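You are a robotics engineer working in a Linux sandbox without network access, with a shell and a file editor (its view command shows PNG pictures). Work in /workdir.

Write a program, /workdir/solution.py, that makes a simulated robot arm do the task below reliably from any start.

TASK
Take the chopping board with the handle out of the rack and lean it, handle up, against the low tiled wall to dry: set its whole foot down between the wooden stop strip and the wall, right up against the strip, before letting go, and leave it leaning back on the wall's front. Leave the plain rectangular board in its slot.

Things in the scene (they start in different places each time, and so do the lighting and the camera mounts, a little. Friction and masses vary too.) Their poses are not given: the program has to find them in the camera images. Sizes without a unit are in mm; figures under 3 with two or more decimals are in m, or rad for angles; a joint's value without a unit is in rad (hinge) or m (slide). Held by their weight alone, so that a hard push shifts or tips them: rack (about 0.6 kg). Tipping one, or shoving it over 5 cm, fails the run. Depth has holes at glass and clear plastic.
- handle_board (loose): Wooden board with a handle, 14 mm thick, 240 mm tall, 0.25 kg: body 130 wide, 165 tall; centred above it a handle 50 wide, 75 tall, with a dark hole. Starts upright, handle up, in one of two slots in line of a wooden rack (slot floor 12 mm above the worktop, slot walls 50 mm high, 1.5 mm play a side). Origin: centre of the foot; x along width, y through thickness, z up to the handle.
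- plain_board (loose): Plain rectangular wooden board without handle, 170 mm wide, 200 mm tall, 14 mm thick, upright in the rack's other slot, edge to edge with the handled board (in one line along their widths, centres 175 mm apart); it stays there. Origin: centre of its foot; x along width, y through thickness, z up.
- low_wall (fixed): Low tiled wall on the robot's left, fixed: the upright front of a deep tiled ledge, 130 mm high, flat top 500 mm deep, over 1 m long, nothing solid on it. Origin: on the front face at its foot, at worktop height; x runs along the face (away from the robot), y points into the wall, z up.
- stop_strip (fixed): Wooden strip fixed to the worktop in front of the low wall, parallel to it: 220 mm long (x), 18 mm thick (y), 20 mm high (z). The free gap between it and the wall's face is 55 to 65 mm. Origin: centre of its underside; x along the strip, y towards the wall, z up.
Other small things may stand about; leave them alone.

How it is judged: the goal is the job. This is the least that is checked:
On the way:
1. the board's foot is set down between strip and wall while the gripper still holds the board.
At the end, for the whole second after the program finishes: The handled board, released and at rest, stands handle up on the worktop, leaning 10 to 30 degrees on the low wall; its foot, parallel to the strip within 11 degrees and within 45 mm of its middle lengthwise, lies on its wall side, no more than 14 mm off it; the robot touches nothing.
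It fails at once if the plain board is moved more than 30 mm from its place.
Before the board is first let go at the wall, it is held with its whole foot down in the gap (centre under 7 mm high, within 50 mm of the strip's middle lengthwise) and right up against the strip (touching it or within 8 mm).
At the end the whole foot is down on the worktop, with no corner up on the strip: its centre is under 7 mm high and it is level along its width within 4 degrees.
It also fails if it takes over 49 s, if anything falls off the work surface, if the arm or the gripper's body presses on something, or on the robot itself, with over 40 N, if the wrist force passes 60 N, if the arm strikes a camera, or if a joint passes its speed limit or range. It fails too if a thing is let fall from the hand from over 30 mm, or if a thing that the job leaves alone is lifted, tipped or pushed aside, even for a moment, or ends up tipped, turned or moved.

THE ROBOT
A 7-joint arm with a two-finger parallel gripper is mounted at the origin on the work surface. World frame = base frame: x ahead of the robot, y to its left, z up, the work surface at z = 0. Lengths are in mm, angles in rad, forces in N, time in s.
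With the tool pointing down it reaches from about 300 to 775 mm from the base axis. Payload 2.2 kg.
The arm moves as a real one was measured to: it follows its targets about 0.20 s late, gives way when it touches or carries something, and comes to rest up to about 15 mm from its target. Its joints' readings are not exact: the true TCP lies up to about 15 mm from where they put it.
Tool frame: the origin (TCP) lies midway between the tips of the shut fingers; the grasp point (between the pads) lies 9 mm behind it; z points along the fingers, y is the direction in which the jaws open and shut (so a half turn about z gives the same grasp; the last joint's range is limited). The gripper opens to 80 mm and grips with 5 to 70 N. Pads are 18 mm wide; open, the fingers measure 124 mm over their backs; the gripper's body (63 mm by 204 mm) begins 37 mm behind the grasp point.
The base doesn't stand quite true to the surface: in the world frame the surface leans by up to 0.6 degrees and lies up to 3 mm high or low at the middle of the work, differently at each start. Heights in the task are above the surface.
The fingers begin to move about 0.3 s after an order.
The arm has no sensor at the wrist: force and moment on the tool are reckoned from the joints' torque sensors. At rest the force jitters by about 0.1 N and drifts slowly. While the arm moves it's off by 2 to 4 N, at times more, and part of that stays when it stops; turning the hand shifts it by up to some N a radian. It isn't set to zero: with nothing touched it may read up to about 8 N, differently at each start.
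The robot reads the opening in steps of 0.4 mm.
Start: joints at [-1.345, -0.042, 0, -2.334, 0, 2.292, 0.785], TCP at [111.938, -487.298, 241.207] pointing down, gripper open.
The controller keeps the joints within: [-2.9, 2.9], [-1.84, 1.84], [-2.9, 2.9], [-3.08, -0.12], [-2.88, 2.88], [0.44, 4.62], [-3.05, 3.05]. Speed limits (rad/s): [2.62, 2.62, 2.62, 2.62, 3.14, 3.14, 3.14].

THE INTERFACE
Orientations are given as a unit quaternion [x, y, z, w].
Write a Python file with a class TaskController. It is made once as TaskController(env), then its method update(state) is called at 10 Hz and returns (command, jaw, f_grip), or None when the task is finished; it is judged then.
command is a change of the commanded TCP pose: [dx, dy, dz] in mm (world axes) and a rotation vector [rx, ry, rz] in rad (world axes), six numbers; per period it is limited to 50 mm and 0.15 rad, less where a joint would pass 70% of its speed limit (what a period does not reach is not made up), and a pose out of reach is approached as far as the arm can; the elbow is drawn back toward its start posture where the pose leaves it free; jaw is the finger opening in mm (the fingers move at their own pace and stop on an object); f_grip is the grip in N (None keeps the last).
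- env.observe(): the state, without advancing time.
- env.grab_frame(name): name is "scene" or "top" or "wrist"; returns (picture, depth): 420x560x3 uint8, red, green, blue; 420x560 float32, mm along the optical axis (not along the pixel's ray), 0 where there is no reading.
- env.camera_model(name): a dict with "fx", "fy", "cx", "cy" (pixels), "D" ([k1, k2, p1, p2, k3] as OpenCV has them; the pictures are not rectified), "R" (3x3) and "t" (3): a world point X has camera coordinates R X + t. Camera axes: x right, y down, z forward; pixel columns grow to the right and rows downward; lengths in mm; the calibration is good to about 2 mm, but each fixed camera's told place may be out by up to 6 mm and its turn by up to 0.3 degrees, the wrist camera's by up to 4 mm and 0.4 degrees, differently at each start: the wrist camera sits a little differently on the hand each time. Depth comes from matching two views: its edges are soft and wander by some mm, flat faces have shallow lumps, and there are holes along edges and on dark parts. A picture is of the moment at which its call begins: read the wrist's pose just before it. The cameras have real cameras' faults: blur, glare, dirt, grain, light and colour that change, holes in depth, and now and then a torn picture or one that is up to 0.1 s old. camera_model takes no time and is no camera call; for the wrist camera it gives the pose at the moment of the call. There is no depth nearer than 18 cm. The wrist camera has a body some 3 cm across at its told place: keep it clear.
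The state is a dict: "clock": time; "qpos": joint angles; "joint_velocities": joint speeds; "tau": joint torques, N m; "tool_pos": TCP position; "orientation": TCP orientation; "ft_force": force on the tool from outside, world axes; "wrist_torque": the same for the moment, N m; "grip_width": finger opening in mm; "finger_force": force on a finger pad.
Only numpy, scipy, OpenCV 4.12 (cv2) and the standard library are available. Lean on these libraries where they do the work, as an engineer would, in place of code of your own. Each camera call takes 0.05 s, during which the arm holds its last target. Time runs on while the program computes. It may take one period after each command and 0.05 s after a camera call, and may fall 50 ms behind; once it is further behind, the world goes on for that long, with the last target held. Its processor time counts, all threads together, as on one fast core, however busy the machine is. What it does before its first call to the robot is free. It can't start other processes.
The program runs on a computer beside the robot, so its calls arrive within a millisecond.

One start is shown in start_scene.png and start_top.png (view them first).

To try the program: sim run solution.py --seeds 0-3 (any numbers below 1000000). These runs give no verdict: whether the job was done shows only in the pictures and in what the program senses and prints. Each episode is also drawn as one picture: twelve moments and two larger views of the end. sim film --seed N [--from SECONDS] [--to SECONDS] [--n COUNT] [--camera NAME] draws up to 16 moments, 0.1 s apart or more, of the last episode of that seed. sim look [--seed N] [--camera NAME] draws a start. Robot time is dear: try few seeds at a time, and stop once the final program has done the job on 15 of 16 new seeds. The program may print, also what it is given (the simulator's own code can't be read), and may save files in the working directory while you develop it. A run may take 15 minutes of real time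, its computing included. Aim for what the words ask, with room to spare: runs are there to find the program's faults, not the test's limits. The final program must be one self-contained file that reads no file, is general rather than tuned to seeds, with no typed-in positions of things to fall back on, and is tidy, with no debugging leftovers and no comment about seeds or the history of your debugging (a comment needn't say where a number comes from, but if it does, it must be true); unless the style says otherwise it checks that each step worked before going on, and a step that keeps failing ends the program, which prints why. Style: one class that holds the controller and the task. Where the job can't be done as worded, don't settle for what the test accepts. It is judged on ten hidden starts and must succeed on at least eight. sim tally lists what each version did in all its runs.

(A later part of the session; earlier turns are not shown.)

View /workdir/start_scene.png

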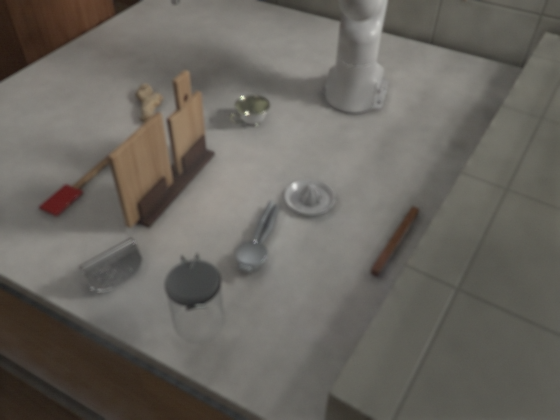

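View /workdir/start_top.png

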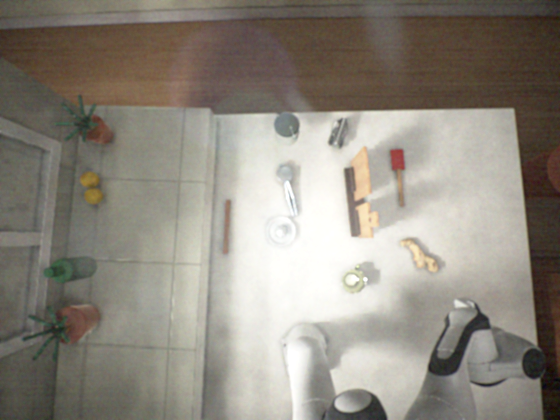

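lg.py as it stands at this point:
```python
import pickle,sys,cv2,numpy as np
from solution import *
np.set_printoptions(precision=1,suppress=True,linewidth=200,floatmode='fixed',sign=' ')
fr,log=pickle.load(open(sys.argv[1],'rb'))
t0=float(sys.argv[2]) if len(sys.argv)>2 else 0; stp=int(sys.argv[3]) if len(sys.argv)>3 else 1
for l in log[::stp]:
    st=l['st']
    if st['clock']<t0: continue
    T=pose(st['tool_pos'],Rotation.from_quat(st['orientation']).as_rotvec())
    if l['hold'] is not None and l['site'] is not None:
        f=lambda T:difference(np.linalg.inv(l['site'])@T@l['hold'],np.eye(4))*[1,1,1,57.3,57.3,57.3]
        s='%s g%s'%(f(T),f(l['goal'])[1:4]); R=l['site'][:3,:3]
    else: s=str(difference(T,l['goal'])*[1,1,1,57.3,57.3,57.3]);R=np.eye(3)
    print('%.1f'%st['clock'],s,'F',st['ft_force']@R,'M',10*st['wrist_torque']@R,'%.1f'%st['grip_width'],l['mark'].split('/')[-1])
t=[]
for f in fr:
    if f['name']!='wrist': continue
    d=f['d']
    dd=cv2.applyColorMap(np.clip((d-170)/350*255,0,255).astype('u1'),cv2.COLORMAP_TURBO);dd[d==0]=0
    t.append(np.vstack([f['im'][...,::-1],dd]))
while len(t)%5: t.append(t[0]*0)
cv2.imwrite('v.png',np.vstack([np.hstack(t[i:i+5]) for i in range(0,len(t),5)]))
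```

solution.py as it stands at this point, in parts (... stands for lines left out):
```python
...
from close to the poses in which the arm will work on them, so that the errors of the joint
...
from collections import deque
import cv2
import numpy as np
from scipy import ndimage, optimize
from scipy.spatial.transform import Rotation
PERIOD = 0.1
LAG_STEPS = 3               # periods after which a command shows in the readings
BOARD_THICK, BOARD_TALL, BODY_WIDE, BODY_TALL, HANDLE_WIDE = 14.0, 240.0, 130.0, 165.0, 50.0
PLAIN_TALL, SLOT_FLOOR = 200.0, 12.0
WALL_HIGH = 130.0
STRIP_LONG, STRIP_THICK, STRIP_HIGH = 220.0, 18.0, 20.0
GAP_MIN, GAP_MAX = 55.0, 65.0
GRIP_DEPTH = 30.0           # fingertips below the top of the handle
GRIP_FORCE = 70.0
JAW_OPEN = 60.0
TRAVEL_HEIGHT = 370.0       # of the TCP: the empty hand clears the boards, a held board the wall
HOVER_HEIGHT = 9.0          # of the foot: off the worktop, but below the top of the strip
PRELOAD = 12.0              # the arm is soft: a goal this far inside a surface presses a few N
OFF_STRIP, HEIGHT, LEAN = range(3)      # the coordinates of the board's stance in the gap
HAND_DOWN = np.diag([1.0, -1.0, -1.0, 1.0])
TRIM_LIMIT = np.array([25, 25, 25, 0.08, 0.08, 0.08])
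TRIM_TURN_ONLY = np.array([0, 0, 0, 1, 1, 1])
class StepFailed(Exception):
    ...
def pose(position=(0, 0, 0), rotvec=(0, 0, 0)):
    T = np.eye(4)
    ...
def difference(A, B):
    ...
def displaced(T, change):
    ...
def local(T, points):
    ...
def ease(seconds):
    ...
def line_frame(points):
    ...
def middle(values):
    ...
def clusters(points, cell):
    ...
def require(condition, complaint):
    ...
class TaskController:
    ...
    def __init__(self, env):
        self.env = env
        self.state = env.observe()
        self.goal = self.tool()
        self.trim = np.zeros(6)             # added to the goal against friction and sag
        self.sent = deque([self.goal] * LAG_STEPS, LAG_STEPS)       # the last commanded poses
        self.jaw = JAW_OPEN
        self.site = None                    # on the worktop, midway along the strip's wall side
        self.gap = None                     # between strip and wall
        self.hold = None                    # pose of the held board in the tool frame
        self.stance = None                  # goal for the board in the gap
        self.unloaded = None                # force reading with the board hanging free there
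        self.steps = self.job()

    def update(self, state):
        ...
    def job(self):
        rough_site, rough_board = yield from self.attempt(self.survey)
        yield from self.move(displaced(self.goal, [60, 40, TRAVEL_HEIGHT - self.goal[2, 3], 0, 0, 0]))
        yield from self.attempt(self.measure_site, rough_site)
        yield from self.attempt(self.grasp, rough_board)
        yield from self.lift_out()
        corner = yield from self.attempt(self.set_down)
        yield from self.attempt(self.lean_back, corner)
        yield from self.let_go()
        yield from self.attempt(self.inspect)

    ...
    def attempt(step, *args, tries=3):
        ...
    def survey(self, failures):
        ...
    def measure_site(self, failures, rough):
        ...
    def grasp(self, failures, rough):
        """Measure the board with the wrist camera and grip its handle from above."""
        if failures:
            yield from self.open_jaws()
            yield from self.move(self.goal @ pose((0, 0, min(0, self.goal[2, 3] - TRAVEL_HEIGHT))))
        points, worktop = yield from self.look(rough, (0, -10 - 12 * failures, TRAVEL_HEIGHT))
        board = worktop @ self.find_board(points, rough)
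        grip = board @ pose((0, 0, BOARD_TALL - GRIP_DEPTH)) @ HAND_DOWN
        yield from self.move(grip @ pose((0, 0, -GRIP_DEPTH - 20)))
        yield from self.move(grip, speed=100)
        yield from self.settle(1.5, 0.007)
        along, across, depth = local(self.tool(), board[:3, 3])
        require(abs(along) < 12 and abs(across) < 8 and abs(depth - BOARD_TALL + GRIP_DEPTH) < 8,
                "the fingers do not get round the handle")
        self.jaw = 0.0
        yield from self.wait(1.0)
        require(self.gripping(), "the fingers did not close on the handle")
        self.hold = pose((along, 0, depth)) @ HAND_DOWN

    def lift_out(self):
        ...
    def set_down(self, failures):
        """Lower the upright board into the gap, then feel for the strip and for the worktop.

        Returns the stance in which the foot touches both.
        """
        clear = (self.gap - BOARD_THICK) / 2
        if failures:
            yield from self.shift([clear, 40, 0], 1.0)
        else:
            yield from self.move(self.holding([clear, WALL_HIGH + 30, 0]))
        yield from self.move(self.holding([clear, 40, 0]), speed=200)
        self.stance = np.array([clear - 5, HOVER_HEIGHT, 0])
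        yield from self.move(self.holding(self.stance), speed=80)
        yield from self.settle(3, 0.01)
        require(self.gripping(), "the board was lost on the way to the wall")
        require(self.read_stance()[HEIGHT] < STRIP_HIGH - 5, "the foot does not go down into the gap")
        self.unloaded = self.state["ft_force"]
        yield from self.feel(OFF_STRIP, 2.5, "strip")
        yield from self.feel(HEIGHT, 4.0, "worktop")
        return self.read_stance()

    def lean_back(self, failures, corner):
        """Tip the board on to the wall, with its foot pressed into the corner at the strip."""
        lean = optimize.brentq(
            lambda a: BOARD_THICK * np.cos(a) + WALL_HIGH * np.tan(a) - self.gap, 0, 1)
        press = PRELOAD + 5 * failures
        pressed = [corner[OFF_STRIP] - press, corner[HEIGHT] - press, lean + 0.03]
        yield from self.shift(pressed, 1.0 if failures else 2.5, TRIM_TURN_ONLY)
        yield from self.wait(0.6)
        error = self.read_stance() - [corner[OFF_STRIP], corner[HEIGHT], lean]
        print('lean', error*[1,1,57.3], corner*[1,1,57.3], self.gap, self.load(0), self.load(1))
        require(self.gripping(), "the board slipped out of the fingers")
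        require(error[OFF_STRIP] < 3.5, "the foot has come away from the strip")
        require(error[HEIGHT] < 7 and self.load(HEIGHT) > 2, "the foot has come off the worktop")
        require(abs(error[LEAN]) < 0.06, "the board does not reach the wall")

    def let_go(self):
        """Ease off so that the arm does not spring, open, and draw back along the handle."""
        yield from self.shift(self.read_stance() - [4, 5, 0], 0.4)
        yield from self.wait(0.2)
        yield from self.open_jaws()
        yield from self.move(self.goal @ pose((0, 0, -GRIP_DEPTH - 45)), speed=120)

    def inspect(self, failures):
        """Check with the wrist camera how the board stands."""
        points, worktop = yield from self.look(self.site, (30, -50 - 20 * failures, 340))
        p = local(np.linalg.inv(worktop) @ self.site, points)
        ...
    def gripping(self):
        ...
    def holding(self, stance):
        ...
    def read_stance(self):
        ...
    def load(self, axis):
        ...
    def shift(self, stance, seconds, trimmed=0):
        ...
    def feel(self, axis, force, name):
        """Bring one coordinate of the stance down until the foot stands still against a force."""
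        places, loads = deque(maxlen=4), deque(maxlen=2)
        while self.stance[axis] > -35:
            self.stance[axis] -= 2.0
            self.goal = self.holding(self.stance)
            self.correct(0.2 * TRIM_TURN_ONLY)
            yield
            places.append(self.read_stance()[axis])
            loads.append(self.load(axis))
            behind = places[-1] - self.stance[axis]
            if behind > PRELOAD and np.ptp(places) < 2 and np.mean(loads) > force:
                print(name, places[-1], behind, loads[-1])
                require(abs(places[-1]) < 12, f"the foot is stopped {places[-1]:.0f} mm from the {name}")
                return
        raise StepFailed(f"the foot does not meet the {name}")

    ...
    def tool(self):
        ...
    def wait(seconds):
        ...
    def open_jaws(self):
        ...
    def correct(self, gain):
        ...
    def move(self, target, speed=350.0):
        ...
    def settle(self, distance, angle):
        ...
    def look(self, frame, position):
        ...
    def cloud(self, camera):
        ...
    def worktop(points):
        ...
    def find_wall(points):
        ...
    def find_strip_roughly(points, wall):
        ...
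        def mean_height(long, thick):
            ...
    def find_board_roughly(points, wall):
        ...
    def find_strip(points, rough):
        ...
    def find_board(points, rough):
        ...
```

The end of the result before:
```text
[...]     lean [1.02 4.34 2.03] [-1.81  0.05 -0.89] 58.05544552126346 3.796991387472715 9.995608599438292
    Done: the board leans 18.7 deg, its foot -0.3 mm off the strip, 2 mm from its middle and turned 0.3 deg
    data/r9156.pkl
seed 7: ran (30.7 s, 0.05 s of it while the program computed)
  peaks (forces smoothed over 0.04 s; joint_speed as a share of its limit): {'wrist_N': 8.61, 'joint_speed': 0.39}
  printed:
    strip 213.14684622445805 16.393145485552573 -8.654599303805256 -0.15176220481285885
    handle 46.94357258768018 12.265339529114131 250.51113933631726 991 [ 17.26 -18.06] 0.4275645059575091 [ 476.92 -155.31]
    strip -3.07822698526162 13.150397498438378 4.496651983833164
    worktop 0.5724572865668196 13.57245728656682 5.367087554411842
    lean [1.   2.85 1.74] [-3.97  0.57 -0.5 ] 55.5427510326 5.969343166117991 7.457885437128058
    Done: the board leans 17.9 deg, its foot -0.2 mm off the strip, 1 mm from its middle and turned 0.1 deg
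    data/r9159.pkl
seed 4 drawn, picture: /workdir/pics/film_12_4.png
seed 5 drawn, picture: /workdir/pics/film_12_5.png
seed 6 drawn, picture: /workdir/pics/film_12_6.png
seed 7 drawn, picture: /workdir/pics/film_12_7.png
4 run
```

```bash
cd /workdir; python3 lg.py data/r9156.pkl 17 1 | cut -c1-150; sim film --seed 6 --from 22 --to 29 --n 12 --camera scene
```

View /workdir/pics/film_12_6.png

```text
17.1 [ 3.1 25.9 61.4 -0.5  0.4 -0.1] g[ 29.0  40.0   0.0] F [-2.8  1.8 -1.4] M [ 1.2  5.6 -5.9] 13.6 move
17.2 [ 2.4 25.8 49.9 -0.5  0.4 -0.1] g[ 28.9  38.9   0.0] F [-4.3  2.6 -1.4] M [ 1.9  8.1 -8.8] 13.6 move
17.3 [ 1.9 25.4 42.8 -0.6  0.3 -0.0] g[ 28.4  36.1   0.0] F [-4.0  2.0 -2.7] M [ 2.9  6.2 -7.7] 13.6 move
17.4 [ 1.8 24.9 39.9 -0.6  0.2 -0.0] g[ 27.7  32.0   0.0] F [-3.4  2.4 -2.8] M [ 4.2  4.6 -7.2] 13.6 move
17.5 [ 2.6 24.9 38.7 -0.7  0.0 -0.0] g[ 26.9  27.1   0.0] F [-3.3  2.6 -1.7] M [ 3.7  5.3 -7.5] 13.6 move
17.6 [ 3.3 24.6 36.8 -0.7 -0.1 -0.0] g[ 26.1  21.9   0.0] F [-4.1  2.2 -2.1] M [ 3.7  6.0 -8.0] 13.6 move
17.7 [ 3.5 23.8 33.7 -0.7 -0.2 -0.0] g[ 25.3  17.0   0.0] F [-3.4  2.3 -2.9] M [ 4.8  4.2 -7.2] 13.6 move
17.8 [ 3.1 22.5 29.5 -0.7 -0.3 -0.1] g[ 24.7  12.9   0.0] F [-4.2  2.0 -1.6] M [ 2.7  6.9 -8.0] 13.6 move
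17.9 [ 2.6 21.2 24.7 -0.8 -0.4 -0.1] g[ 24.2  10.1   0.0] F [-2.7  1.7 -2.6] M [ 3.6  3.7 -5.7] 13.6 move
18.0 [ 2.2 20.0 19.7 -0.8 -0.4 -0.2] g[ 24.0   9.0   0.0] F [-3.5  1.9 -3.1] M [ 4.3  4.4 -6.9] 13.6 move
18.1 [ 2.0 19.1 15.1 -0.9 -0.4 -0.2] g[ 24.0   9.0   0.0] F [-4.5  1.1 -2.7] M [ 2.4  6.4 -7.3] 13.6 settle
18.2 [ 1.9 18.5 11.8 -0.9 -0.4 -0.2] g[ 24.0   9.0   0.0] F [-4.8  0.7 -2.5] M [ 1.5  7.4 -7.5] 13.6 settle
18.3 [ 2.0 18.3 10.2 -0.9 -0.4 -0.2] g[ 24.0   9.0   0.0] F [-3.9  2.0 -0.5] M [ 0.7  8.3 -7.6] 13.6 settle
18.4 [ 2.0 18.6  9.8 -0.9 -0.4 -0.2] g[ 24.0   9.0   0.0] F [-4.3  1.5 -0.3] M [-0.1  8.7 -7.4] 13.6 settle
18.5 [ 1.9 19.6  9.8 -0.8 -0.4 -0.3] g[ 24.0   9.0   0.0] F [-3.7  1.7 -0.7] M [ 0.8  7.5 -7.0] 13.6 settle
18.6 [ 1.5 20.6  9.8 -0.7 -0.4 -0.4] g[ 24.0   9.0   0.0] F [-3.3  1.3 -0.2] M [-0.4  7.5 -6.0] 13.6 settle
18.7 [ 1.1 21.5  9.8 -0.5 -0.3 -0.5] g[ 24.0   9.0   0.0] F [-4.1  1.6 -0.9] M [ 1.0  7.7 -7.3] 13.6 settle
18.8 [ 0.8 22.1  9.8 -0.4 -0.3 -0.6] g[ 24.0   9.0   0.0] F [-3.4  0.9 -1.3] M [ 0.5  6.4 -5.7] 13.6 settle
18.9 [ 0.6 22.5  9.7 -0.3 -0.2 -0.7] g[ 24.0   9.0   0.0] F [-3.8  0.5 -1.8] M [ 0.6  6.3 -5.6] 13.6 settle
19.0 [ 0.3 22.9  9.7 -0.3 -0.2 -0.7] g[ 24.0   9.0   0.0] F [-3.7  0.8 -1.4] M [ 0.3  6.5 -5.8] 13.6 settle
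19.1 [ 0.2 23.2  9.7 -0.2 -0.1 -0.6] g[ 24.0   9.0   0.0] F [-3.6  1.1 -1.7] M [ 1.2  6.0 -6.1] 13.6 settle
19.2 [ 0.1 23.3  9.5 -0.1 -0.1 -0.4] g[ 24.0   9.0   0.0] F [-2.7  1.7 -1.5] M [ 1.9  4.9 -5.6] 13.6 settle
19.3 [ 0.0 23.5  9.4 -0.1 -0.1 -0.3] g[ 24.0   9.0   0.0] F [-2.4  1.7 -1.5] M [ 1.7  4.5 -5.1] 13.6 settle
19.4 [-0.0 23.6  9.3 -0.1 -0.0 -0.3] g[ 22.0   9.0   0.0] F [-2.3  1.8 -1.1] M [ 1.2  4.9 -5.2] 13.6 feel
19.5 [-0.1 23.7  9.1 -0.1 -0.0 -0.2] g[ 20.0   9.0   0.0] F [-2.1  1.4 -1.0] M [ 0.5  4.8 -4.2] 13.6 feel
19.6 [ 0.1 23.4  9.0 -0.0 -0.0 -0.1] g[ 18.0   9.0   0.0] F [-2.3  1.3 -1.3] M [ 1.0  4.4 -4.4] 13.6 feel
19.7 [ 0.5 22.2  8.7 -0.0 -0.0 -0.1] g[ 16.0   9.0   0.0] F [-1.6  1.0 -1.4] M [ 0.7  3.3 -3.2] 13.6 feel
19.8 [ 1.0 20.5  8.0 -0.0  0.0 -0.1] g[ 14.0   9.0   0.0] F [-2.4  0.7  0.5] M [-2.4  6.6 -3.9] 13.6 feel
19.9 [ 1.5 18.6  7.3 -0.1  0.0 -0.0] g[ 12.0   9.0   0.0] F [-3.2  1.6  0.4] M [-1.1  8.0 -6.1] 13.6 feel
20.0 [ 2.0 16.9  6.7 -0.1  0.0 -0.0] g[ 10.0   9.0   0.0] F [-2.9  1.9 -0.4] M [ 0.6  6.5 -6.1] 13.6 feel
20.1 [ 2.4 15.2  6.0 -0.1  0.0 -0.0] g[ 8.0  9.0  0.0] F [-3.2  3.6 -1.5] M [ 4.5  5.7 -8.6] 13.6 feel
20.2 [ 2.8 13.7  5.3 -0.1  0.1 -0.0] g[ 6.0  9.0  0.0] F [-2.9  3.4 -0.7] M [ 3.3  6.2 -7.9] 13.6 feel
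20.3 [ 3.3 12.1  4.7 -0.1  0.1  0.0] g[ 4.0  9.0  0.0] F [-3.5  3.2 -0.6] M [ 2.6  7.1 -8.4] 13.6 feel
20.4 [ 3.8 10.5  4.0 -0.1  0.1  0.0] g[ 2.0  9.0  0.0] F [-4.2  1.6 -1.7] M [ 2.0  6.8 -7.5] 13.6 feel
20.5 [ 4.2  9.9  3.5 -0.0  0.1  0.1] g[ 0.0  9.0  0.0] F [-4.5  2.5 -0.8] M [ 3.7  8.7 -7.8] 13.6 feel
20.6 [ 4.5  9.6  3.2  0.1  0.0  0.1] g[-2.0  9.0  0.0] F [-4.7  1.1  0.2] M [ 1.1  9.7 -5.8] 13.6 feel
20.7 [ 4.6  9.2  3.2  0.2  0.0  0.2] g[-4.0  9.0  0.0] F [-4.0  1.6 -1.2] M [ 4.3  7.7 -5.0] 13.6 feel
20.8 [ 4.6  8.8  3.1  0.3  0.0  0.2] g[-6.0  9.0  0.0] F [-3.8  2.4 -1.7] M [ 7.3  6.7 -4.8] 13.6 feel
20.9 [ 4.6  8.4  3.1  0.4 -0.0  0.2] g[-8.0  9.0  0.0] F [-4.0  2.9 -1.7] M [ 9.1  7.2 -5.2] 13.6 feel
21.0 [ 4.6  8.0  3.1  0.5 -0.0  0.3] g[-10.0   9.0   0.0] F [-4.0  3.6 -2.7] M [12.3  6.2 -5.4] 13.6 feel
21.1 [ 4.5  7.6  3.1  0.5 -0.1  0.3] g[-12.0   9.0   0.0] F [-4.3  3.1 -3.1] M [13.0  6.3 -4.6] 13.6 feel
21.2 [ 4.5  7.1  3.0  0.6 -0.1  0.3] g[-14.0   9.0   0.0] F [-3.2  3.8 -3.2] M [15.0  4.9 -3.3] 13.6 feel
21.3 [ 4.5  6.6  3.0  0.7 -0.1  0.3] g[-16.0   9.0   0.0] F [-3.3  4.5 -2.6] M [16.4  5.7 -3.7] 13.6 feel
21.4 [ 4.4  6.0  3.0  0.7 -0.1  0.2] g[-16.0   7.0   0.0] F [-2.6  4.6 -2.4] M [17.2  5.2 -2.6] 13.6 feel
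21.5 [ 4.4  5.5  3.0  0.7 -0.1  0.2] g[-16.0   5.0   0.0] F [-3.7  5.1 -2.2] M [18.9  6.9 -4.1] 13.6 feel
21.6 [ 4.5  5.3  2.9  0.8 -0.2  0.2] g[-16.0   3.0   0.0] F [-4.2  5.4 -1.1] M [19.6  8.0 -4.7] 13.6 feel
21.7 [ 4.5  5.3  2.9  0.8 -0.2  0.2] g[-16.0   1.0   0.0] F [-3.5  5.6  0.1] M [19.4  7.5 -3.8] 13.6 feel
21.8 [ 4.5  5.3  2.6  0.8 -0.2  0.2] g[-16.0  -1.0   0.0] F [-3.9  5.1  0.8] M [18.1  8.5 -3.7] 13.6 feel
21.9 [ 4.4  5.3  2.0  0.8 -0.2  0.2] g[-16.0  -3.0   0.0] F [-3.1  6.1 -0.3] M [21.3  5.6 -4.1] 13.6 feel
22.0 [ 4.2  5.2  1.1  0.8 -0.2  0.2] g[-16.0  -5.0   0.0] F [-3.6  6.6 -0.4] M [22.3  5.7 -5.3] 13.6 feel
22.1 [ 4.1  5.2  0.2  0.8 -0.3  0.2] g[-16.0  -7.0   0.0] F [-3.6  7.0  1.6] M [23.5  5.1 -6.6] 13.6 feel
22.2 [ 4.4  5.3  0.2  0.9 -0.3  0.2] g[-16.0  -9.0   0.0] F [-4.4  7.7  1.7] M [24.0  7.5 -7.6] 13.6 feel
22.3 [ 4.6  5.3  0.1  0.9 -0.4  0.2] g[-16.0 -11.0   0.0] F [-4.0  7.7  2.6] M [23.8  7.3 -7.3] 13.6 feel
22.4 [ 4.7  5.2  0.0  0.9 -0.4  0.2] g[-16.0 -13.0   0.0] F [-4.3  7.8  3.4] M [24.0  8.0 -7.7] 13.6 feel
22.5 [ 4.8  5.2 -0.1  0.9 -0.4  0.2] g[-15.9 -13.0  -0.1] F [-4.4  7.6  3.8] M [24.2  7.9 -7.7] 13.6 shift
22.6 [ 4.9  5.2 -0.1  0.9 -0.4  0.2] g[-15.8 -12.9  -0.4] F [-4.8  7.6  4.3] M [24.5  8.4 -8.2] 13.6 shift
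22.7 [ 4.9  5.2 -0.1  0.9 -0.4  0.2] g[-15.6 -12.9  -0.8] F [-4.7  7.7  3.9] M [25.3  7.9 -8.4] 13.6 shift
22.8 [ 4.9  5.3 -0.1  0.9 -0.4  0.2] g[-15.3 -12.8  -1.4] F [-3.7  7.8  3.6] M [25.0  5.7 -8.6] 13.6 shift
22.9 [ 4.8  5.5 -0.1  0.8 -0.4  0.2] g[-15.0 -12.6  -2.2] F [-3.1  7.7  4.8] M [24.3  4.7 -9.8] 13.6 shift
23.0 [ 4.6  6.2  0.0  0.7 -0.5  0.3] g[-14.7 -12.5  -3.0] F [-2.8  5.3  5.7] M [18.9  4.4 -8.0] 13.6 shift
23.1 [ 4.7  6.7  0.2  0.5 -0.6  0.3] g[-14.2 -12.3  -4.0] F [-1.8  4.6  5.8] M [16.5  3.5 -6.3] 13.6 shift
23.2 [ 3.9  6.4  0.5 -0.2 -0.7  0.3] g[-13.8 -12.1  -5.0] F [-1.1  4.2  4.8] M [16.9  0.9 -4.6] 13.6 shift
23.3 [ 3.0  6.3  0.9 -1.1 -0.7  0.4] g[-13.3 -11.9  -6.1] F [-2.6  2.6  6.1] M [12.5  3.6 -5.5] 13.6 shift
23.4 [ 2.4  6.0  1.3 -2.3 -0.7  0.3] g[-12.8 -11.7  -7.3] F [-2.0  2.6  5.9] M [13.0  1.7 -5.0] 13.6 shift
23.5 [ 2.1  5.9  1.6 -3.5 -0.6  0.3] g[-12.3 -11.5  -8.5] F [ 1.0  4.1  5.0] M [17.0 -4.2 -2.6] 13.6 shift
23.6 [ 1.8  5.9  2.0 -4.8 -0.6  0.3] g[-11.8 -11.3  -9.7] F [-1.2  5.7  4.0] M [20.9 -2.8 -7.7] 13.6 shift
23.7 [ 1.5  6.0  2.4 -6.1 -0.5  0.3] g[-11.2 -11.1 -11.0] F [ 0.4  4.4  6.4] M [15.7 -2.8 -3.9] 13.6 shift
23.8 [ 1.2  6.1  2.7 -7.4 -0.4  0.2] g[-10.7 -10.9 -12.2] F [ 0.1  4.5  4.5] M [18.8 -5.1 -4.3] 13.6 shift
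23.9 [ 1.0  6.3  3.1 -8.8 -0.3  0.2] g[-10.2 -10.7 -13.4] F [ 0.6  5.3  4.4] M [20.3 -6.4 -4.3] 13.6 shift
24.0 [  0.8   6.4   3.5 -10.1  -0.2   0.2] g[ -9.7 -10.5 -14.6] F [-0.0  3.8  3.8] M [19.4 -6.6 -3.6] 13.6 shift
24.1 [  0.6   6.6   3.8 -11.5  -0.1   0.2] g[ -9.3 -10.3 -15.7] F [ 1.0  3.7  6.8] M [14.6 -4.7 -1.7] 13.6 shift
24.2 [  0.5   6.8   4.2 -12.8  -0.1   0.2] g[ -8.9 -10.1 -16.8] F [ 0.3  5.1  7.3] M [15.7 -3.7 -4.4] 13.6 shift
24.3 [  0.4   6.9   4.5 -14.0  -0.0   0.2] g[ -8.5 -10.0 -17.7] F [ 0.6  3.7  6.0] M [16.2 -5.8 -2.0] 13.6 shift
24.4 [  0.3   7.1   4.8 -15.2   0.0   0.2] g[ -8.1  -9.8 -18.6] F [ 1.6  4.3  5.6] M [17.5 -7.4 -0.7] 13.6 shift
24.5 [  0.3   7.3   5.1 -16.3   0.1   0.2] g[ -7.8  -9.7 -19.3] F [-0.6  3.7  6.3] M [15.8 -4.4 -3.7] 13.6 shift
24.6 [  0.3   7.5   5.3 -17.3   0.1   0.2] g[ -7.6  -9.6 -19.9] F [-0.5  5.0  5.2] M [19.0 -5.9 -4.7] 13.6 shift
24.7 [  0.4   7.7   5.5 -18.3   0.1   0.2] g[ -7.4  -9.5 -20.4] F [ 0.2  4.2  6.9] M [15.2 -4.5 -2.4] 13.6 shift
24.8 [  0.5   7.8   5.7 -19.0   0.1   0.2] g[ -7.3  -9.5 -20.6] F [-1.5  5.5  6.4] M [17.4 -3.5 -6.6] 13.6 shift
24.9 [  0.7   8.0   5.8 -19.7   0.2   0.2] g[ -7.3  -9.5 -20.7] F [-0.8  4.3  8.3] M [12.8 -2.0 -3.7] 13.6 shift
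25.0 [  0.8   8.1   5.9 -20.2   0.2   0.1] g[ -7.3  -9.5 -20.7] F [-0.2  5.0  8.3] M [13.4 -2.1 -3.2] 13.6 wait
25.1 [  0.7   7.3   6.3 -20.6   0.2   0.1] g[ -7.3  -9.5 -20.7] F [-1.8  4.2  9.0] M [12.1  0.9 -5.4] 13.6 wait
25.2 [  0.7   6.6   6.5 -20.8   0.3   0.1] g[ -7.3  -9.5 -20.7] F [-2.2  4.6  8.9] M [14.0  1.8 -5.8] 13.6 wait
25.3 [  0.7   6.3   6.7 -20.9   0.3   0.1] g[ -7.3  -9.5 -20.7] F [-2.5  4.8  9.2] M [13.9  3.0 -6.4] 13.6 wait
25.4 [  0.8   6.1   6.7 -20.9   0.2   0.1] g[ -7.3  -9.5 -20.7] F [-2.4  5.1  9.4] M [14.4  3.2 -6.5] 13.6 wait
25.5 [  1.0   6.0   6.8 -21.0   0.2   0.1] g[ -7.3  -9.5 -20.7] F [-2.3  5.2  9.3] M [14.8  3.4 -6.4] 13.6 wait
25.6 [  1.1   5.7   6.9 -21.1   0.2   0.1] g[ -5.9  -7.7 -20.8] F [-2.1  5.6  8.9] M [16.1  3.1 -6.4] 13.6 shift
25.7 [  1.3   5.6   7.0 -21.1   0.1   0.1] g[ -2.8  -3.8 -20.9] F [-2.0  5.4  8.5] M [16.8  2.8 -6.1] 13.6 shift
25.8 [  1.3   5.3   7.2 -21.2   0.1   0.1] g[  0.3   0.1 -21.0] F [-1.7  4.5  7.2] M [16.7  2.2 -5.5] 13.6 shift
25.9 [  0.9   4.6   7.5 -21.4   0.2   0.1] g[  1.7   1.9 -21.1] F [-1.1  3.2  5.1] M [16.5  1.0 -4.5] 13.6 shift
26.0 [  0.2   3.6   8.1 -21.7   0.4  -0.0] g[  1.7   1.9 -21.1] F [-2.6  0.9  3.8] M [15.4  1.9 -6.0] 13.6 wait
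26.1 [ -0.5   2.5   8.6 -22.1   0.6  -0.1] g[  1.7   1.9 -21.1] F [-3.7 -0.1  2.4] M [16.9  1.7 -7.0] 13.6 wait
26.2 [ -0.9   1.7   8.9 -22.3   0.7  -0.1] g[  1.7   1.9 -21.1] F [-4.2 -0.5  2.0] M [18.0  1.8 -7.5] 13.6 open_jaws
26.3 [ -1.0   1.3   9.1 -22.4   0.7  -0.2] g[  1.7   1.9 -21.1] F [-4.1 -0.4  2.0] M [18.2  2.0 -7.2] 13.6 open_jaws
26.4 [ -1.0   1.1   9.2 -22.5   0.7  -0.2] g[  1.7   1.9 -21.1] F [-4.1 -0.7  2.0] M [18.3  2.3 -6.8] 13.6 open_jaws
26.5 [ -1.0   0.9   9.3 -22.5   0.7  -0.2] g[  1.7   1.9 -21.1] F [-4.2 -0.7  1.8] M [18.7  2.3 -6.9] 13.6 open_jaws
26.6 [ -3.8  -2.6   9.2 -23.0   1.1  -0.2] g[  1.7   1.9 -21.1] F [-4.3 -0.2  0.9] M [ 4.5  3.9 -8.0] 19.9 open_jaws
26.7 [ -5.8  -5.0   7.8 -23.5   1.3  -0.2] g[  1.7   1.9 -21.1] F [-3.3  1.1  0.2] M [ 6.6  2.6 -7.4] 29.6 open_jaws
26.8 [ -6.5  -5.8   6.5 -23.7   1.4  -0.2] g[  1.7   1.9 -21.1] F [-1.9  1.1  0.6] M [ 5.8  2.1 -4.8] 39.4 open_jaws
26.9 [ -6.5  -6.1   6.1 -23.8   1.4  -0.2] g[  1.7   1.9 -21.1] F [-3.0  1.6  1.1] M [ 5.6  3.3 -7.4] 49.5 open_jaws
27.0 [ -6.3  -6.4   6.3 -23.8   1.3  -0.2] g[  2.4   3.5 -21.1] F [-3.0  1.2  1.2] M [ 5.2  3.3 -7.1] 58.1 move
27.1 [ -6.0  -6.6   6.6 -23.8   1.3  -0.2] g[  4.1   8.0 -21.1] F [-3.3  0.4  1.1] M [ 4.9  3.4 -6.8] 59.7 move
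27.2 [ -5.5  -6.5   7.0 -23.8   1.2  -0.2] g[  6.7  14.7 -21.1] F [-2.8  0.1  0.6] M [ 5.3  2.6 -5.5] 60.1 move
27.3 [ -4.5  -5.5   8.0 -23.7   1.1  -0.2] g[  9.8  22.9 -21.1] F [-2.8  1.2  1.1] M [ 4.9  3.5 -6.7] 60.1 move
27.4 [ -2.1  -2.9  10.6 -23.5   0.8  -0.2] g[ 13.4  32.1 -21.1] F [-3.7  0.5  0.9] M [ 4.6  4.1 -7.6] 60.1 move
27.5 [  0.1   0.1  15.6 -23.3   0.5  -0.3] g[ 17.0  41.7 -21.1] F [-3.3  1.1 -0.7] M [ 8.1  2.0 -7.7] 60.1 move
27.6 [  1.7   3.6  22.8 -23.2   0.2  -0.3] g[ 20.6  50.9 -21.1] F [-4.0  1.8  0.5] M [ 6.6  3.9 -9.6] 60.1 move
27.7 [  2.9   7.2  31.8 -23.1  -0.0  -0.4] g[ 23.8  59.1 -21.1] F [-3.4 -0.5 -0.5] M [ 6.6  2.3 -6.0] 60.1 move
27.8 [  3.6  10.8  41.9 -23.1  -0.3  -0.5] g[ 26.3  65.8 -21.1] F [-4.0  1.0 -0.5] M [ 8.0  2.8 -8.6] 60.1 move
27.9 [  4.1  14.1  51.9 -23.0  -0.5  -0.7] g[ 28.1  70.3 -21.1] F [-3.0  0.5 -0.7] M [ 8.2  1.5 -6.1] 60.1 move
28.0 [  4.4  17.1  60.9 -22.9  -0.7  -0.8] g[ 28.7  71.9 -21.1] F [-3.7  0.8 -0.8] M [ 9.0  1.8 -7.8] 60.1 move
28.1 [  4.2  20.0  67.9 -22.8  -0.7  -0.9] g[ 26.4  73.1 -20.5] F [-3.9  0.2  0.4] M [ 6.3  3.4 -7.3] 60.1 move
28.2 [  4.1  22.4  72.2 -22.5  -0.8  -1.0] g[ 20.2  76.6 -18.9] F [-3.4  0.1  1.5] M [ 4.3  4.2 -6.0] 60.1 move
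28.3 [  4.2  24.0  73.7 -22.3  -0.8  -0.9] g[ 11.2  82.0 -16.5] F [-3.1  2.4  0.2] M [ 7.6  3.1 -7.6] 60.1 move
28.4 [  4.6  23.4  75.4 -21.8  -0.5  -0.8] g[  0.3  89.0 -13.6] F [-3.0  2.5 -0.6] M [ 8.5  2.6 -6.4] 60.1 move
28.5 [  8.7  20.1  78.3 -20.5  -0.4  -0.6] g[-11.3  97.2 -10.5] F [-3.5  2.7 -1.0] M [ 9.0  2.7 -7.0] 60.1 move
28.6 [ 16.3  12.6  82.9 -18.3  -0.3  -0.6] g[-22.8 106.1  -7.4] F [-4.0  2.2  0.4] M [ 5.8  4.8 -7.7] 60.1 move
28.7 [ 24.4   0.5  90.2 -15.3  -0.1  -0.6] g[-33.4 114.7  -4.5] F [-3.4  2.4 -1.9] M [ 9.5  1.7 -7.9] 60.1 move
28.8 [ 30.8 -14.5  99.7 -12.1   0.2  -0.7] g[-42.0 122.2  -2.2] F [-2.2  0.4  1.7] M [ 1.2  4.6 -4.7] 60.1 move
28.9 [ 34.5 -29.9 110.1  -8.8   0.5  -0.8] g[-47.8 127.5  -0.6] F [-3.3  0.8  0.0] M [ 4.2  3.8 -7.6] 60.1 move
29.0 [ 35.2 -43.3 119.9  -5.8   0.7  -0.8] g[-50.0 129.5  -0.0] F [-2.9  1.5 -0.5] M [ 5.5  2.7 -7.7] 60.1 move
29.1 [ 33.7 -53.2 127.7  -3.4   0.8  -0.8] g[-50.0 129.5  -0.0] F [-3.2  0.8 -0.2] M [ 4.0  3.6 -7.6] 60.1 settle
29.2 [ 31.0 -58.8 132.5  -1.8   0.8  -0.7] g[-50.0 129.5  -0.0] F [-4.7 -0.2 -0.3] M [ 2.5  5.6 -8.3] 60.1 settle
29.3 [ 27.7 -58.7 133.6  -1.0   0.7  -0.5] g[-50.0 129.5  -0.0] F [-2.9 -0.4  0.7] M [ 0.2  4.3 -4.8] 60.1 settle
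29.4 [ 24.5 -54.2 131.9  -0.6   0.6  -0.2] g[-50.0 129.5  -0.0] F [-4.0  2.9  0.6] M [ 4.2  6.2 -8.8] 60.1 settle
29.5 [ 22.5 -49.4 129.3  -0.4   0.6   0.2] g[-50.0 129.5  -0.0] F [-3.8  1.4  0.1] M [ 2.1  5.5 -6.1] 60.1 settle
29.6 [ 22.1 -46.8 127.4  -0.3   0.5   0.4] g[-50.0 129.5  -0.0] F [-2.2  1.6 -0.8] M [ 3.5  2.2 -4.1] 60.1 settle
29.7 [ 22.7 -46.3 126.7  -0.2   0.4   0.4] g[-50.0 129.5  -0.0] F [-1.8  2.0 -0.8] M [ 4.1  1.9 -4.5] 60.1 settle
29.8 [ 24.0 -47.3 126.8  -0.1   0.3   0.3] g[-50.0 129.5  -0.0] F [-1.7  0.7  0.8] M [ 0.4  3.4 -3.2] 60.1 settle
29.9 [ 25.2 -48.7 126.9  -0.0   0.3   0.1] g[-50.0 129.5  -0.0] F [-3.4  0.8  2.3] M [-1.7  7.8 -5.7] 60.1 settle
30.0 [ 26.1 -49.7 127.0   0.0   0.2  -0.0] g[-50.0 129.5  -0.0] F [-4.6  2.3  1.5] M [ 1.7  8.5 -9.0] 60.1 settle
30.1 [ 26.5 -50.0 127.1   0.1   0.2  -0.1] g[-50.0 129.5  -0.0] F [-4.2  2.6  1.8] M [ 1.7  8.3 -9.0] 60.1 settle
30.2 [ 26.6 -49.7 127.2   0.2   0.2  -0.1] g[-50.0 129.5  -0.0] F [-4.3  2.6  2.2] M [ 1.3  8.9 -9.0] 60.1  
picture: /workdir/pics/part_0_6.png
```

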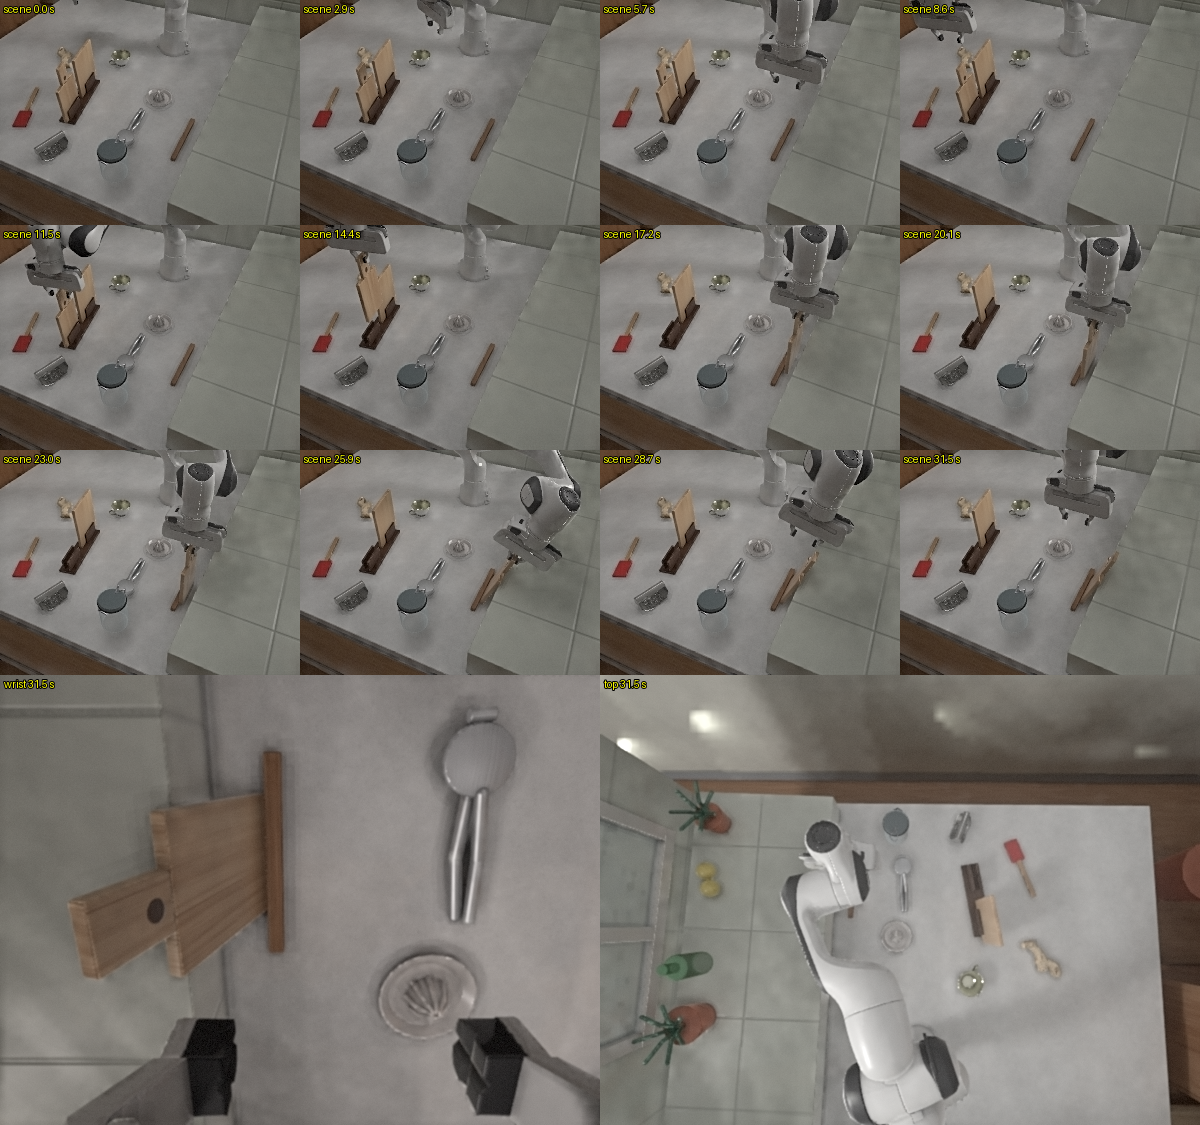

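```bash
cd /workdir; python3 - <<'E'
s=open('solution.py').read()
def rep(a,b):
    global s
    assert s.count(a)==1,a
    s=s.replace(a,b)
rep('''        yield from self.attempt(self.lean_back, corner)
        yield from self.let_go()
''','''        leaning = yield from self.attempt(self.lean_back, corner)
        yield from self.let_go(leaning)
''')
a=s.index('        """Tip the board on to the wall');b=s.index('        yield from self.open_jaws()\n        yield from self.move(self.goal @ pose((0, 0, -GRIP_DEPTH - 45))')
s=s[:a]+'''        """Tip the board on to the wall, with its foot pressed into the corner at the strip.

        Returns the stance in which it touches the wall too.
        """
        lean = optimize.brentq(
            lambda a: BOARD_THICK * np.cos(a) + WALL_HIGH * np.tan(a) - self.gap, 0, 1)
        leaning = np.array([corner[OFF_STRIP], corner[HEIGHT], lean])
        press = PRELOAD + 5 * failures
        pressed = leaning + [-press / 2, -press, 0.02]
        yield from self.shift(pressed, 1.0 if failures else 2.5, TRIM_TURN_ONLY)
        yield from self.wait(0.6)
        error = self.read_stance() - leaning
        print('lean', error*[1,1,57.3], corner*[1,1,57.3], self.gap, self.load(0), self.load(1))
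        require(self.gripping(), "the board slipped out of the fingers")
        require(error[OFF_STRIP] < 6, "the foot has come away from the strip")
        require(error[HEIGHT] < 7 and self.load(HEIGHT) > 2, "the foot has come off the worktop")
        require(abs(error[LEAN]) < 0.06, "the board does not reach the wall")
        return leaning

    def let_go(self, leaning):
        """Ease off so that the arm does not spring, open, and draw back along the handle."""
        self.trim = self.free_trim
        yield from self.shift(leaning + [-3, -7, 0.01], 0.4)
        yield from self.wait(0.2)
'''+s[b:]
rep('''        self.unloaded = self.state["ft_force"]
''','''        self.free_force, self.free_trim = np.array(self.state["ft_force"]), self.trim
''')
rep('''        self.unloaded = None                # force reading with the board hanging free there
''','''        self.free_force = None              # force reading with the board hanging free there
        self.free_trim = None               # and the trim then
''')
rep("self.unloaded","self.free_force")
rep('''            if behind > PRELOAD and np.ptp(places) < 2 and np.mean(loads) > force:
''','''            pressing = behind > PRELOAD and np.mean(loads) > force or behind > 1.5 * PRELOAD
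            if pressing and np.ptp(places) < 3:
''')
rep('''"""Bring one coordinate of the stance down until the foot stands still against a force."""''',
'''"""Bring one coordinate of the stance down until something stops the foot.

        The force reading is rough, so a foot that stays far behind its goal counts as stopped too.
        """''')
open('solution.py','w').write(s)
E
cat solution.py devtail.py > dev.py; sim run dev.py --seeds 8-10 | tee out.txt; for f in $(grep -o 'data/r.*pkl' out.txt|head -2); do python3 lg.py $f 22.5 2 | cut -c1-150 | head -24; echo; done
```

```text
seed 8: ran (30.9 s, 0.05 s of it while the program computed)
  peaks (forces smoothed over 0.04 s; joint_speed as a share of its limit): {'wrist_N': 7.95, 'joint_speed': 0.42}
  printed:
    strip 216.34331818768638 16.51813165346498 -9.275609183195314 -0.1327730731776655
    handle 47.044249257060486 12.19199139600644 252.0002674043308 913 [  7.53 -15.53] 0.8506487279846072 [ 441.28 -156.55]
    strip -0.6854550210365824 12.866265098307554 2.821918119234835
    worktop 1.5912039440893189 14.591203944089319 4.763053580169808
    lean [0.09 4.74 1.5 ] [-1.71  1.59 -0.52] 60.89655976131173 2.0309407129812542 9.878922300402307
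    Done: the board leans 20.0 deg, its foot -0.1 mm off the strip, -4 mm from its middle and turned -0.1 deg
    data/r12631.pkl
seed 9: ran (31.35 s)
  peaks (forces smoothed over 0.04 s; joint_speed as a share of its limit): {'wrist_N': 8.31, 'joint_speed': 0.37}
  printed:
    strip 214.49532359413055 16.04649275091269 -8.834390328764172 -0.1228293498689279
    handle 47.407718201884705 12.124426740466788 252.0549314839164 946 [ 19.37 -23.37] 1.2453785936111608 [ 600.88 -188.13]
    strip 1.7349639165481126 13.710033511723553 3.1972701328884985
    worktop 0.8672946379274835 13.867294637927483 4.920232611982392
    lean [0.01 4.13 1.39] [ 1.21  0.87 -0.67] 56.04986080964912 2.126905283194851 9.57195827887505
    Done: the board leans 18.1 deg, its foot -0.1 mm off the strip, -2 mm from its middle and turned -0.4 deg
    data/r12632.pkl
seed 10: ran (27.65 s)
  peaks (forces smoothed over 0.04 s; joint_speed as a share of its limit): {'wrist_N': 8.85, 'joint_speed': 0.34}
  printed:
    strip 215.92022673817283 16.485160412346296 -8.339600295087081 -0.15380632446658415
    handle 46.51338135528668 12.853083898427464 252.20417123439086 943 [  6.63 -20.16] 0.5913297105310834 [463.45 -69.57]
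    strip -2.681449494607307 13.571592957993996 3.983115139111163
    worktop 1.7930514998333686 14.793051499833368 5.018465243626497
    lean [-1.32  3.66  1.51] [-3.18  1.79 -0.42] 63.493915094797394 0.5799608057774448 10.00338472154089
    Done: the board leans 21.1 deg, its foot 0.5 mm off the strip, -1 mm from its middle and turned -0.3 deg
    data/r12637.pkl
seed 8 drawn, picture: /workdir/pics/film_15_8.png
seed 9 drawn, picture: /workdir/pics/film_15_9.png
seed 10 drawn, picture: /workdir/pics/film_15_10.png
3 run
22.6 [-1.2  7.0  2.2 -1.2 -0.4  0.4] g[ -4.9 -11.5  -6.3] F [ 5.3  0.1  4.4] M [ 8.9 -3.3 -1.9] 13.6 shift
22.9 [-3.4  6.9  2.6 -3.5 -0.1  0.3] g[ -4.2 -10.9  -8.7] F [ 5.3  0.8  5.7] M [10.1 -3.7 -1.9] 13.6 shift
23.1 [-4.4  6.8  3.4 -6.2 -0.0  0.3] g[ -3.6 -10.3 -11.3] F [ 4.8  3.0  5.5] M [11.0 -4.3 -2.7] 13.6 shift
23.2 [-5.0  6.8  4.2 -9.0  0.1  0.3] g[ -3.0  -9.6 -13.8] F [ 7.2  1.3  5.3] M [11.5 -5.0 -2.1] 13.6 shift
23.4 [ -5.3   6.9   5.0 -11.8   0.1   0.3] g[ -2.4  -9.1 -16.2] F [ 5.2  1.9  6.1] M [12.5 -4.6 -0.9] 13.6 shift
23.6 [ -5.5   7.0   5.9 -14.4   0.2   0.2] g[ -1.9  -8.6 -18.2] F [ 5.3  3.2  5.0] M [12.3 -5.4 -1.5] 13.6 shift
23.9 [ -5.6   7.2   6.6 -16.8   0.2   0.2] g[ -1.5  -8.2 -19.9] F [ 5.5  3.7  5.8] M [12.8 -4.6 -1.6] 13.6 shift
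24.1 [ -5.5   7.4   7.2 -18.8   0.3   0.2] g[ -1.3  -8.0 -20.9] F [ 6.5  2.5  6.2] M [12.5 -4.0 -1.2] 13.6 shift
24.2 [ -5.4   7.6   7.6 -20.2   0.3   0.1] g[ -1.2  -7.9 -21.3] F [ 4.2  4.2  6.1] M [12.1 -2.9 -1.6] 13.6 shift
24.4 [ -5.3   6.4   8.2 -21.2   0.3  -0.0] g[ -1.2  -7.9 -21.3] F [ 3.7  2.1  7.2] M [11.5 -0.1 -2.9] 13.6 wait
24.6 [ -5.3   5.5   8.6 -21.5   0.3  -0.1] g[ -1.2  -7.9 -21.3] F [ 3.3  2.0  8.1] M [13.6  2.3 -3.7] 13.6 wait
24.9 [ -5.1   5.1   8.8 -21.6   0.3  -0.1] g[ -1.2  -7.9 -21.3] F [ 3.3  1.9  7.9] M [14.4  2.7 -3.7] 13.6 wait
25.1 [ -4.8   4.7   9.0 -21.7   0.2  -0.1] g[  0.3  -5.4 -21.0] F [ 3.9  2.1  7.6] M [14.8  2.5 -4.0] 13.6 shift
25.2 [ -1.6   7.4   8.1 -21.0  -0.3  -0.0] g[  1.8  -2.9 -20.7] F [ 1.7  0.9  6.3] M [ 9.6 11.2 -6.1] 13.6 shift
25.4 [ -0.9   8.4   7.7 -20.7  -0.5   0.0] g[  1.8  -2.9 -20.7] F [ 1.9  1.5  6.1] M [ 8.0  9.9 -5.4] 13.6 wait
25.6 [ -0.9   8.6   7.6 -20.6  -0.5   0.0] g[  1.8  -2.9 -20.7] F [ 2.1  1.3  6.3] M [ 7.5  9.7 -5.2] 13.6 open_jaws
25.9 [ -0.9   8.7   7.6 -20.6  -0.5   0.0] g[  1.8  -2.9 -20.7] F [ 1.9  1.5  6.1] M [ 7.3  9.6 -5.1] 13.6 open_jaws
26.1 [  2.3   6.0   4.6 -20.6  -0.8  -0.1] g[  1.8  -2.9 -20.7] F [ 2.2 -0.8  3.7] M [ 7.4  2.4 -0.7] 29.2 open_jaws
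26.2 [  2.9   4.3   3.3 -20.6  -0.8  -0.2] g[  1.8  -2.9 -20.7] F [ 2.8  0.4  2.6] M [ 7.1  1.7 -1.8] 49.1 open_jaws
26.4 [  3.0   4.4   3.3 -20.6  -0.8  -0.2] g[  4.1   3.2 -20.7] F [ 3.5  0.5  2.9] M [ 7.2  1.8 -2.2] 59.7 move
26.6 [  3.0   4.4   3.3 -20.6  -0.8  -0.2] g[  9.8  18.1 -20.7] F [ 3.4  0.5  2.7] M [ 7.3  1.8 -2.1] 60.1 move
26.9 [  5.6   7.0   8.0 -20.3  -1.2  -0.2] g[ 16.9  36.9 -20.7] F [ 3.6  1.4  1.2] M [ 7.1  0.9 -2.8] 60.1 move
27.1 [  5.2  12.4  25.2 -20.2  -1.1  -0.3] g[ 23.5  54.4 -20.7] F [ 3.0  0.0  2.3] M [ 7.1  1.6 -1.5] 60.1 move
27.2 [  1.7  19.1  48.2 -20.3  -0.9  -0.3] g[ 27.8  65.6 -20.7] F [ 4.2  1.4  1.9] M [ 6.9  0.8 -3.0] 60.1 move

22.6 [ 6.0  8.4  0.8  0.6 -0.5  0.1] g[ -4.5 -12.7  -1.3] F [-0.4  5.2  2.8] M [10.2 -2.1 -1.1] 13.6 shift
22.8 [ 5.7  9.6  0.9  0.5 -0.6  0.3] g[ -3.9 -12.4  -2.8] F [-0.5  2.7  5.3] M [ 7.2 -2.3 -0.6] 13.6 shift
23.0 [ 5.2 10.0  1.4 -0.2 -0.8  0.5] g[ -3.3 -12.0  -4.7] F [-1.6  3.4  3.4] M [ 5.3 -3.6 -0.4] 13.6 shift
23.2 [ 2.4  9.7  1.9 -2.1 -0.7  0.5] g[ -2.5 -11.5  -6.8] F [ 0.4  2.6  3.0] M [ 6.0 -4.4 -1.0] 13.6 shift
23.4 [ 0.5  9.7  2.5 -4.5 -0.5  0.4] g[ -1.7 -11.0  -9.1] F [ 0.0  4.8  2.5] M [ 5.8 -5.4 -1.7] 13.6 shift
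23.6 [-0.5  9.7  3.0 -7.0 -0.3  0.4] g[ -0.9 -10.5 -11.4] F [ 0.7  2.0  2.8] M [ 7.1 -5.4  0.2] 13.6 shift
23.8 [-1.2  9.9  3.7 -9.5 -0.1  0.3] g[ -0.1 -10.0 -13.6] F [-0.8  3.2  2.9] M [ 6.8 -6.1  1.0] 13.6 shift
24.0 [ -1.6  10.1   4.4 -12.0   0.0   0.3] g[  0.6  -9.6 -15.6] F [ 0.8  0.9  3.4] M [ 7.6 -5.4  1.9] 13.6 shift
24.2 [ -1.9  10.3   5.0 -14.3   0.1   0.3] g[  1.1  -9.2 -17.3] F [ 0.3  4.2  3.0] M [ 6.4 -5.9  0.2] 13.6 shift
24.4 [ -2.0  10.5   5.6 -16.3   0.2   0.2] g[  1.6  -9.0 -18.6] F [ 1.5  4.2  3.8] M [ 6.4 -4.9 -0.5] 13.6 shift
24.6 [ -2.0  10.7   6.0 -17.8   0.2   0.2] g[  1.8  -8.8 -19.3] F [ 0.9  2.3  4.2] M [ 6.6 -4.3  1.0] 13.6 shift
24.8 [ -1.9  10.1   6.5 -19.0   0.2   0.1] g[  1.8  -8.8 -19.4] F [-1.0  2.0  7.2] M [ 5.6 -1.5  0.1] 13.6 wait
25.0 [ -2.1   8.6   7.0 -19.4   0.3  -0.0] g[  1.8  -8.8 -19.4] F [-3.1  2.5  5.9] M [ 8.3 -0.1  0.2] 13.6 wait
25.2 [ -1.9   8.2   7.2 -19.5   0.2  -0.0] g[  1.8  -8.8 -19.4] F [-3.3  2.9  5.7] M [ 9.5  0.4  0.0] 13.6 wait
25.4 [ -1.6   7.8   7.3 -19.6   0.2   0.0] g[  2.3  -8.0 -19.3] F [-3.3  3.2  5.7] M [10.3  0.8 -0.3] 13.6 shift
25.6 [  0.6   8.5   7.2 -19.4  -0.1   0.0] g[  4.4  -4.7 -18.9] F [-7.4  0.7  7.2] M [ 4.4 10.9 -1.9] 13.6 shift
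25.8 [  2.2  10.0   6.7 -19.0  -0.5   0.0] g[  4.8  -3.9 -18.8] F [-5.3  1.1  4.6] M [ 4.8  9.4 -1.5] 13.6 wait
26.0 [  2.2  10.5   6.5 -18.9  -0.5  -0.0] g[  4.8  -3.9 -18.8] F [-5.6  1.2  4.0] M [ 4.0  9.1 -0.7] 13.6 open_jaws
26.2 [  2.1  10.6   6.5 -18.8  -0.5  -0.1] g[  4.8  -3.9 -18.8] F [-5.7  1.6  4.2] M [ 4.0  9.4 -0.8] 13.6 open_jaws
26.4 [  4.0  10.5   5.1 -18.7  -0.7  -0.1] g[  4.8  -3.9 -18.8] F [-1.8  2.4 -0.6] M [ 4.7 -0.6 -0.3] 19.9 open_jaws
26.6 [  5.0   7.2   1.9 -18.7  -0.8  -0.3] g[  4.8  -3.9 -18.8] F [-1.8  1.4 -2.7] M [ 3.2 -1.7  0.2] 39.4 open_jaws
26.8 [  5.2   7.1   1.7 -18.7  -0.8  -0.3] g[  5.4  -2.2 -18.8] F [-2.2  1.9 -1.8] M [ 3.7 -1.2  0.2] 58.1 move
27.0 [  5.2   7.1   1.7 -18.7  -0.8  -0.3] g[  9.2   9.1 -18.8] F [-2.5  1.9 -1.8] M [ 3.8 -1.3  0.4] 60.1 move
27.2 [  5.4   7.7   2.3 -18.6  -0.9  -0.2] g[ 15.3  26.8 -18.8] F [-3.6  1.2 -2.6] M [ 3.4 -1.6  1.5] 60.1 move
```

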